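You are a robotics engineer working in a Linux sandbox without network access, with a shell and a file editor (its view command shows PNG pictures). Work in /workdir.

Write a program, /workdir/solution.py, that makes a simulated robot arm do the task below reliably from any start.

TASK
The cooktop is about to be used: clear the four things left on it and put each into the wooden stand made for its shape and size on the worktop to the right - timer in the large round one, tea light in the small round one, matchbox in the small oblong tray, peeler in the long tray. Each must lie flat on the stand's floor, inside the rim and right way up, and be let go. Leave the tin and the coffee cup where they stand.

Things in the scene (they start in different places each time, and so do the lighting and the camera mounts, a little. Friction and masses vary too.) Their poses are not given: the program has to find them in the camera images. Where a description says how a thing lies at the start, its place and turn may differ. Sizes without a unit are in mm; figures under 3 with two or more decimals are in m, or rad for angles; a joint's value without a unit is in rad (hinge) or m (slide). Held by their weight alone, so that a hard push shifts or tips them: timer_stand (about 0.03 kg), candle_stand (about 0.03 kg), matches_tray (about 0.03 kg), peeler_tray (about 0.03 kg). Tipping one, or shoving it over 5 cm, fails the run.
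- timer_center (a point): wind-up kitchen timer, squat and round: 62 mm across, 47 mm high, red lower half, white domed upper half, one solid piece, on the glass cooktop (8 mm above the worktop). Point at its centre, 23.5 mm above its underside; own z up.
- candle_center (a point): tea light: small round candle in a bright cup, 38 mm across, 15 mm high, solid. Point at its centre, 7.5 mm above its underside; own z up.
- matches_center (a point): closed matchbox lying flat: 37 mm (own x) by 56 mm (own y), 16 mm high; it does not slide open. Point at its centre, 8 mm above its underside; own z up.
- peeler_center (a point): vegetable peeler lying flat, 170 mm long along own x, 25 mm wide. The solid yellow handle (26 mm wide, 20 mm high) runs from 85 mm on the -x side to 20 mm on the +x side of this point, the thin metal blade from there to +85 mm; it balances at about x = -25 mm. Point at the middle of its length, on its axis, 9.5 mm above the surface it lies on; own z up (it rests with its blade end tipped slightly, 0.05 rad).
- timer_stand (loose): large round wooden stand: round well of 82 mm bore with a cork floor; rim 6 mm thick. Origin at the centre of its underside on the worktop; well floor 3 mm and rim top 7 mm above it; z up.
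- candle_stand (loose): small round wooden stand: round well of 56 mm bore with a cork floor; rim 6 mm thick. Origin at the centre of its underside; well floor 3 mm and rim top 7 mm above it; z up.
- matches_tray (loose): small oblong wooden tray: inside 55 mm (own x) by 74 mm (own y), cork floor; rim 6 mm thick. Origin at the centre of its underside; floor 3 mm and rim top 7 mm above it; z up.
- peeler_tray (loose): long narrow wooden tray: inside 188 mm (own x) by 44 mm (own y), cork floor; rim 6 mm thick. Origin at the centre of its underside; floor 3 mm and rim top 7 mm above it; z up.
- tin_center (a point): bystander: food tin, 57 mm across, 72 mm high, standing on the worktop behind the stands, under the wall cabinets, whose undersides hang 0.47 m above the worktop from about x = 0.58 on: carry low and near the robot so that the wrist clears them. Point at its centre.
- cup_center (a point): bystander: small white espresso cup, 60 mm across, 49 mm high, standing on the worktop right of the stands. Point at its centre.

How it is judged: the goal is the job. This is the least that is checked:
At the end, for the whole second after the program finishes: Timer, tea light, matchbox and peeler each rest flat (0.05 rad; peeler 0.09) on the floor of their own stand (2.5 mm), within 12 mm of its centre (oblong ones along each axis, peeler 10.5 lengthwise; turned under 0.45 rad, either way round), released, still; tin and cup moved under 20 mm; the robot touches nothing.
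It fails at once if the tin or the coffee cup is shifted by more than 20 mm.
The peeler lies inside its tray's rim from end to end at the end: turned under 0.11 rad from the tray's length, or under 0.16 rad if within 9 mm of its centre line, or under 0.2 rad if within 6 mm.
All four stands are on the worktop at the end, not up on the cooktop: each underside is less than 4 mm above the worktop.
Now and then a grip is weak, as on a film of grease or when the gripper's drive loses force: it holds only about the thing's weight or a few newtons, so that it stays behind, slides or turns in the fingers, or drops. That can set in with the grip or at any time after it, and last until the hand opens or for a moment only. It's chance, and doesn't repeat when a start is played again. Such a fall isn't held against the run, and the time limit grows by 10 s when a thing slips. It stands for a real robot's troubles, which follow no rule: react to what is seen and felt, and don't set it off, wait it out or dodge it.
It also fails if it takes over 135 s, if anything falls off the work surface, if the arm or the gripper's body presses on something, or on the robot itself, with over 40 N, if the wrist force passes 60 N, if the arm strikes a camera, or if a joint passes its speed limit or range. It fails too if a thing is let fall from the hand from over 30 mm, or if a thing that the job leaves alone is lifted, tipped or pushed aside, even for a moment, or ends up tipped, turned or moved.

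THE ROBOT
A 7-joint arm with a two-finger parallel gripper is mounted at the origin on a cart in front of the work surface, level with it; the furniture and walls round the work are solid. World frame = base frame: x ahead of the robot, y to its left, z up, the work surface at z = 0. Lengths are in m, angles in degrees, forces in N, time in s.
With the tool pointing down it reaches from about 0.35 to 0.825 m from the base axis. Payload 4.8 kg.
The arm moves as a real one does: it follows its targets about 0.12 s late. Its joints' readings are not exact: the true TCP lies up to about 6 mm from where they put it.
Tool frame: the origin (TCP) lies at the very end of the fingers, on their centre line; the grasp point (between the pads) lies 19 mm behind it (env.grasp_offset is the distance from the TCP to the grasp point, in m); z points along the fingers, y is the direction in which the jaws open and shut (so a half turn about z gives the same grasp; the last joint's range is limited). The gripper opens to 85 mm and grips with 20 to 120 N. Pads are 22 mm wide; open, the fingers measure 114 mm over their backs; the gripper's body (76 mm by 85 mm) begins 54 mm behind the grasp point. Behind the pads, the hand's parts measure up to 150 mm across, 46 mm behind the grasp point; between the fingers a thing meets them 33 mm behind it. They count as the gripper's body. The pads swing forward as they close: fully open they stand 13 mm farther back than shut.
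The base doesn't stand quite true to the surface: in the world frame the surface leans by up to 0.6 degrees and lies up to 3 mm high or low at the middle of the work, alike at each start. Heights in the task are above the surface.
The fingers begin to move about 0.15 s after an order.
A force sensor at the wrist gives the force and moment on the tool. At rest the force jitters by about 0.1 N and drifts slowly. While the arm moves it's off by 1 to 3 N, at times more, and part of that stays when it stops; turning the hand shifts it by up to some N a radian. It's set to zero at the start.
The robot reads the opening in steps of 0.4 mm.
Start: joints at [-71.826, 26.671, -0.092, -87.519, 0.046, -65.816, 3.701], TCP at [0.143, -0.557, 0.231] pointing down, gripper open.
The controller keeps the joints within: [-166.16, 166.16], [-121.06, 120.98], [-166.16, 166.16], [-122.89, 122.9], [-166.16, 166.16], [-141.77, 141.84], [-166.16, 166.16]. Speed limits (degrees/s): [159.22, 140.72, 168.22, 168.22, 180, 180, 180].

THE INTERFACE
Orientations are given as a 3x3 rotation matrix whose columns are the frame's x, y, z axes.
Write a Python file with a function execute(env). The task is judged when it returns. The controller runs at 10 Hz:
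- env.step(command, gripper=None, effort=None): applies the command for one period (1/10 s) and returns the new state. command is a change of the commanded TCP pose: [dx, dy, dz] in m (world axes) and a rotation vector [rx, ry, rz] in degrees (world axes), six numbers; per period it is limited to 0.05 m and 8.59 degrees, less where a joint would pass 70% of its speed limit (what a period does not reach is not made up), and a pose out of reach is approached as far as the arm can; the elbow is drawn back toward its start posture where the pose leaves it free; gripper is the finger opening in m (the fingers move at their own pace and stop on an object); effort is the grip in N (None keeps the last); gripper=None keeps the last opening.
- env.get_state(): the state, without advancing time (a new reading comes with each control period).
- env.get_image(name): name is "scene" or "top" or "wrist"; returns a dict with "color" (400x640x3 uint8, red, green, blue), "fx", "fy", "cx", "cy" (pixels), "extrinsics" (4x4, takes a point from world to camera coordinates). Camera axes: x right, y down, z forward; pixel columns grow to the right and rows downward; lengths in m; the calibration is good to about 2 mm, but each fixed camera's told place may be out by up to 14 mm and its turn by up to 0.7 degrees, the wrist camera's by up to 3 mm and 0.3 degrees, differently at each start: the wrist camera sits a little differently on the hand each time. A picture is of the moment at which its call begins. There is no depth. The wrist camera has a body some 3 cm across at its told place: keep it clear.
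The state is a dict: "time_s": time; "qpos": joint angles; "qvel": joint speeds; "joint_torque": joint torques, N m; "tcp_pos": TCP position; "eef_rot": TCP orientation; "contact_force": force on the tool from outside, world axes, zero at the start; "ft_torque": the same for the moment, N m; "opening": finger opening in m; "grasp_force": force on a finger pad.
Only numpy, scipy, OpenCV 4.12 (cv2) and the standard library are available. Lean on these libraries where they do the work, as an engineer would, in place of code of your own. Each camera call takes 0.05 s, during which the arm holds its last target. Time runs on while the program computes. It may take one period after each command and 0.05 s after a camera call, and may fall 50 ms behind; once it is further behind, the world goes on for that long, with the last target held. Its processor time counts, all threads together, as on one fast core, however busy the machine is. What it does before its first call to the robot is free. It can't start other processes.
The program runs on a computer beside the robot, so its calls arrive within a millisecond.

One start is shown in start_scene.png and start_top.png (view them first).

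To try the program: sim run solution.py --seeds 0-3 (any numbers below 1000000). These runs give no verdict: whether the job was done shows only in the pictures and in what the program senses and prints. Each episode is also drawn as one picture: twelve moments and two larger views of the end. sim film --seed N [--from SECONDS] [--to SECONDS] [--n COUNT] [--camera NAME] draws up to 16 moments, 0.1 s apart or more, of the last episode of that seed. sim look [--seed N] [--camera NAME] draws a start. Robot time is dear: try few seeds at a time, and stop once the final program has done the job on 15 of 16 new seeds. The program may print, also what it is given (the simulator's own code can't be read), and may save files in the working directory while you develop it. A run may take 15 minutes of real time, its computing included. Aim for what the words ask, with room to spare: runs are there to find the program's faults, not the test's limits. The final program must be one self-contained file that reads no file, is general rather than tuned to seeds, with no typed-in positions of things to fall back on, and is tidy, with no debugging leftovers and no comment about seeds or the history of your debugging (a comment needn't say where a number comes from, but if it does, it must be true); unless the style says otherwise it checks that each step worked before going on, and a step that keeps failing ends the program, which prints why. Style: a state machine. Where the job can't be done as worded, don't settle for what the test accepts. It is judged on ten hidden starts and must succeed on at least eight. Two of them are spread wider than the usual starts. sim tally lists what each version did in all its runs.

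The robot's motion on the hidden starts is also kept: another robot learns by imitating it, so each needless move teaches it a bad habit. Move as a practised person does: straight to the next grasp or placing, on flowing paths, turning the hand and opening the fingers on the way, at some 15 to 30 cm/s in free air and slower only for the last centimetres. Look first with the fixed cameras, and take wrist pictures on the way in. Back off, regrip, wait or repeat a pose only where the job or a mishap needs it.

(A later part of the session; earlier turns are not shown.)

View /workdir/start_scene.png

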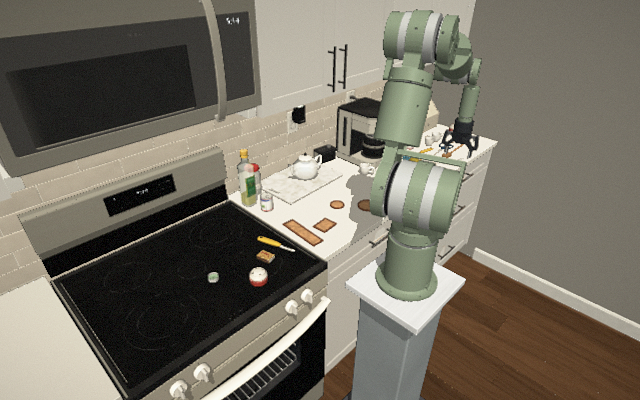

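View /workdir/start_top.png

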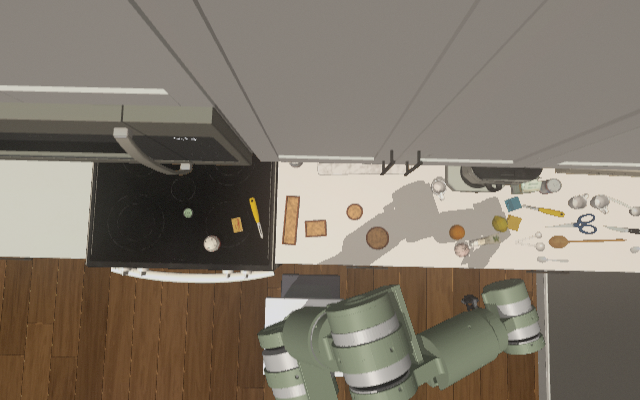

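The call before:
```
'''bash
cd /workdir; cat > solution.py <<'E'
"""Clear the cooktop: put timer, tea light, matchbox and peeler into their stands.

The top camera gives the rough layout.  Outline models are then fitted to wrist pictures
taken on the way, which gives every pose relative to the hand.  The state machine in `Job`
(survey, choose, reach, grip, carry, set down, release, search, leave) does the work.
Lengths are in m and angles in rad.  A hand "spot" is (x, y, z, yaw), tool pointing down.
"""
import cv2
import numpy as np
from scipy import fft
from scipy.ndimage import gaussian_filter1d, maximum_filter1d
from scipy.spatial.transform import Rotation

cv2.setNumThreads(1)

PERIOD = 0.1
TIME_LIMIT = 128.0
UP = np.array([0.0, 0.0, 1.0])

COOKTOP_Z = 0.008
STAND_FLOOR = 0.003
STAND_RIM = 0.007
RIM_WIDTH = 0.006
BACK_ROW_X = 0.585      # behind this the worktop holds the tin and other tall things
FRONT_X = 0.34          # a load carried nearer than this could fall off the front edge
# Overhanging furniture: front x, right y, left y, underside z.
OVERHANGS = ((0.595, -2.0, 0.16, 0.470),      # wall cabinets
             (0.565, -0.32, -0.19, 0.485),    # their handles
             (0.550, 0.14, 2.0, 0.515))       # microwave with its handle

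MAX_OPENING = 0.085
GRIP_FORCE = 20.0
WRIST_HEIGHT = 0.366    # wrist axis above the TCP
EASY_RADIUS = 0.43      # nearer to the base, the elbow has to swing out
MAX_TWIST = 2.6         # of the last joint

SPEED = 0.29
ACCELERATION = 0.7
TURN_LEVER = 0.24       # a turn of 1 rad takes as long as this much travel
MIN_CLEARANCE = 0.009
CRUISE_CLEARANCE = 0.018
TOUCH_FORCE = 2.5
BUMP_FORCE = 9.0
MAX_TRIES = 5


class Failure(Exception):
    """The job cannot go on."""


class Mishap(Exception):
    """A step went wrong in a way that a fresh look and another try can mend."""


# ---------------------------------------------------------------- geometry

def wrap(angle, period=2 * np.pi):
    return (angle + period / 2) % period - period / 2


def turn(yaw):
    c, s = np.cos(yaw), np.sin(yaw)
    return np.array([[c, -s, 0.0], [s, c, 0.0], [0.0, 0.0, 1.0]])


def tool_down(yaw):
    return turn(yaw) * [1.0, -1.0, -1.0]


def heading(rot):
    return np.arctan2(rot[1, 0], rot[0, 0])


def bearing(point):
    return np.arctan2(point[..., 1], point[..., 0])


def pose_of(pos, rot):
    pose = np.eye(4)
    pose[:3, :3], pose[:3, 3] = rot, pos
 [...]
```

View /workdir/pics/a.png

```text
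0 0.2 0.14 [ 0.5883 -0.4938] [0.83, 0.76, 1.0, 0.96, 0.96, 0.92, 0.88, 0.93]
1 0.12 0.16 [ 0.5313 -0.4562] [0.83, 0.86, 0.94, 0.97, 0.93, 0.92, 0.9, 0.93]
2 0.12 0.144 [ 0.6049 -0.465 ] [0.93, 0.78, 1.0, 0.96, 0.94, 0.94, 0.9, 0.96]
3 0.12 0.128 [ 0.6046 -0.52  ] [0.86, 0.87, 0.95, 0.99, 0.97, 0.93, 0.9, 0.93]
4 0.13 0.144 [ 0.5242 -0.5196] [0.89, 0.75, 1.0, 0.97, 0.96, 0.92, 0.9, 0.92]
5 0.13 0.14 [ 0.5911 -0.5168] [0.91, 0.89, 0.98, 0.96, 0.94, 0.94, 0.91, 0.94]
6 0.13 0.144 [ 0.5884 -0.5294] [0.89, 0.73, 0.94, 0.93, 0.94, 0.92, 0.89, 0.93]
7 0.17 0.14 [ 0.5633 -0.5058] [0.77, 0.82, 0.98, 0.93, 0.91, 0.94, 0.92, 0.94]
8 0.13 0.136 [ 0.6304 -0.438 ] [0.91, 0.9, 0.95, 0.98, 0.97, 0.96, 0.9, 0.95]
9 0.14 0.148 [ 0.5735 -0.5137] [0.91, 0.74, 1.0, 0.99, 0.94, 0.95, 0.9, 0.94]
10 0.16 0.152 [ 0.564  -0.4547] [0.86, 0.82, 0.95, 0.93, 0.94, 0.91, 0.87, 0.92]
11 0.13 0.14 [ 0.5573 -0.5281] [0.79, 0.83, 0.99, 0.96, 0.96, 0.93, 0.91, 0.94]
12 0.12 0.152 [ 0.591  -0.4932] [0.77, 0.79, 0.95, 0.96, 0.91, 0.92, 0.89, 0.91]
13 0.13 0.156 [ 0.6147 -0.5074] [0.82, 0.98, 0.95, 0.92, 1.0, 0.94, 0.91, 0.95]
14 0.13 0.152 [ 0.6113 -0.4917] [0.82, 0.8, 1.0, 0.99, 0.95, 0.95, 0.89, 0.95]
15 0.13 0.156 [ 0.5553 -0.5237] [0.84, 0.77, 0.95, 0.96, 0.94, 0.93, 0.9, 0.92]
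16 0.13 0.128 [ 0.5647 -0.5231] [1.0, 0.75, 0.98, 0.95, 0.93, 0.94, 0.92, 0.95]
17 0.16 0.156 [ 0.5466 -0.4806] [0.84, 0.92, 0.96, 0.98, 0.94, 0.92, 0.89, 0.92]
18 0.13 0.152 [ 0.5559 -0.4611] [0.87, 0.87, 0.97, 0.99, 0.93, 0.92, 0.9, 0.92]
19 0.12 0.16 [ 0.6004 -0.4916] [0.86, 0.92, 0.97, 0.95, 0.92, 0.93, 0.88, 0.93]
20 0.13 0.118 [ 0.5643 -0.4749] [0.8, 0.92, 1.0, 0.91, 0.94, 0.94, 0.88, 0.91]
21 0.13 0.164 [ 0.5831 -0.4896] [0.98, 0.8, 0.98, 0.97, 1.0, 0.92, 0.88, 0.93]
22 0.12 0.14 [ 0.5905 -0.5269] [0.91, 0.77, 0.98, 0.96, 0.97, 0.93, 0.9, 0.94]
23 0.11 0.132 [ 0.5545 -0.5307] [0.88, 0.79, 0.99, 0.96, 0.93, 0.94, 0.91, 0.94]
24 0.12 0.16 [ 0.5684 -0.4998] [0.8, 0.77, 0.94, 0.92, 0.96, 0.94, 0.92, 0.92]
25 0.13 0.136 [ 0.6268 -0.4437] [0.89, 0.82, 1.0, 0.99, 0.92, 0.92, 0.87, 0.91]
26 0.12 0.152 [ 0.5673 -0.5137] [0.98, 0.9, 0.99, 0.92, 0.93, 0.9, 0.86, 0.91]
27 0.15 0.132 [ 0.5347 -0.5105] [0.78, 0.83, 1.0, 1.0, 0.97, 0.96, 0.91, 0.95]
28 0.17 0.156 [ 0.5512 -0.4974] [0.84, 0.8, 1.0, 0.98, 0.94, 0.94, 0.9, 0.93]
29 0.11 0.136 [ 0.5491 -0.5123] [0.77, 0.82, 1.0, 0.99, 0.93, 0.92, 0.86, 0.91]
```

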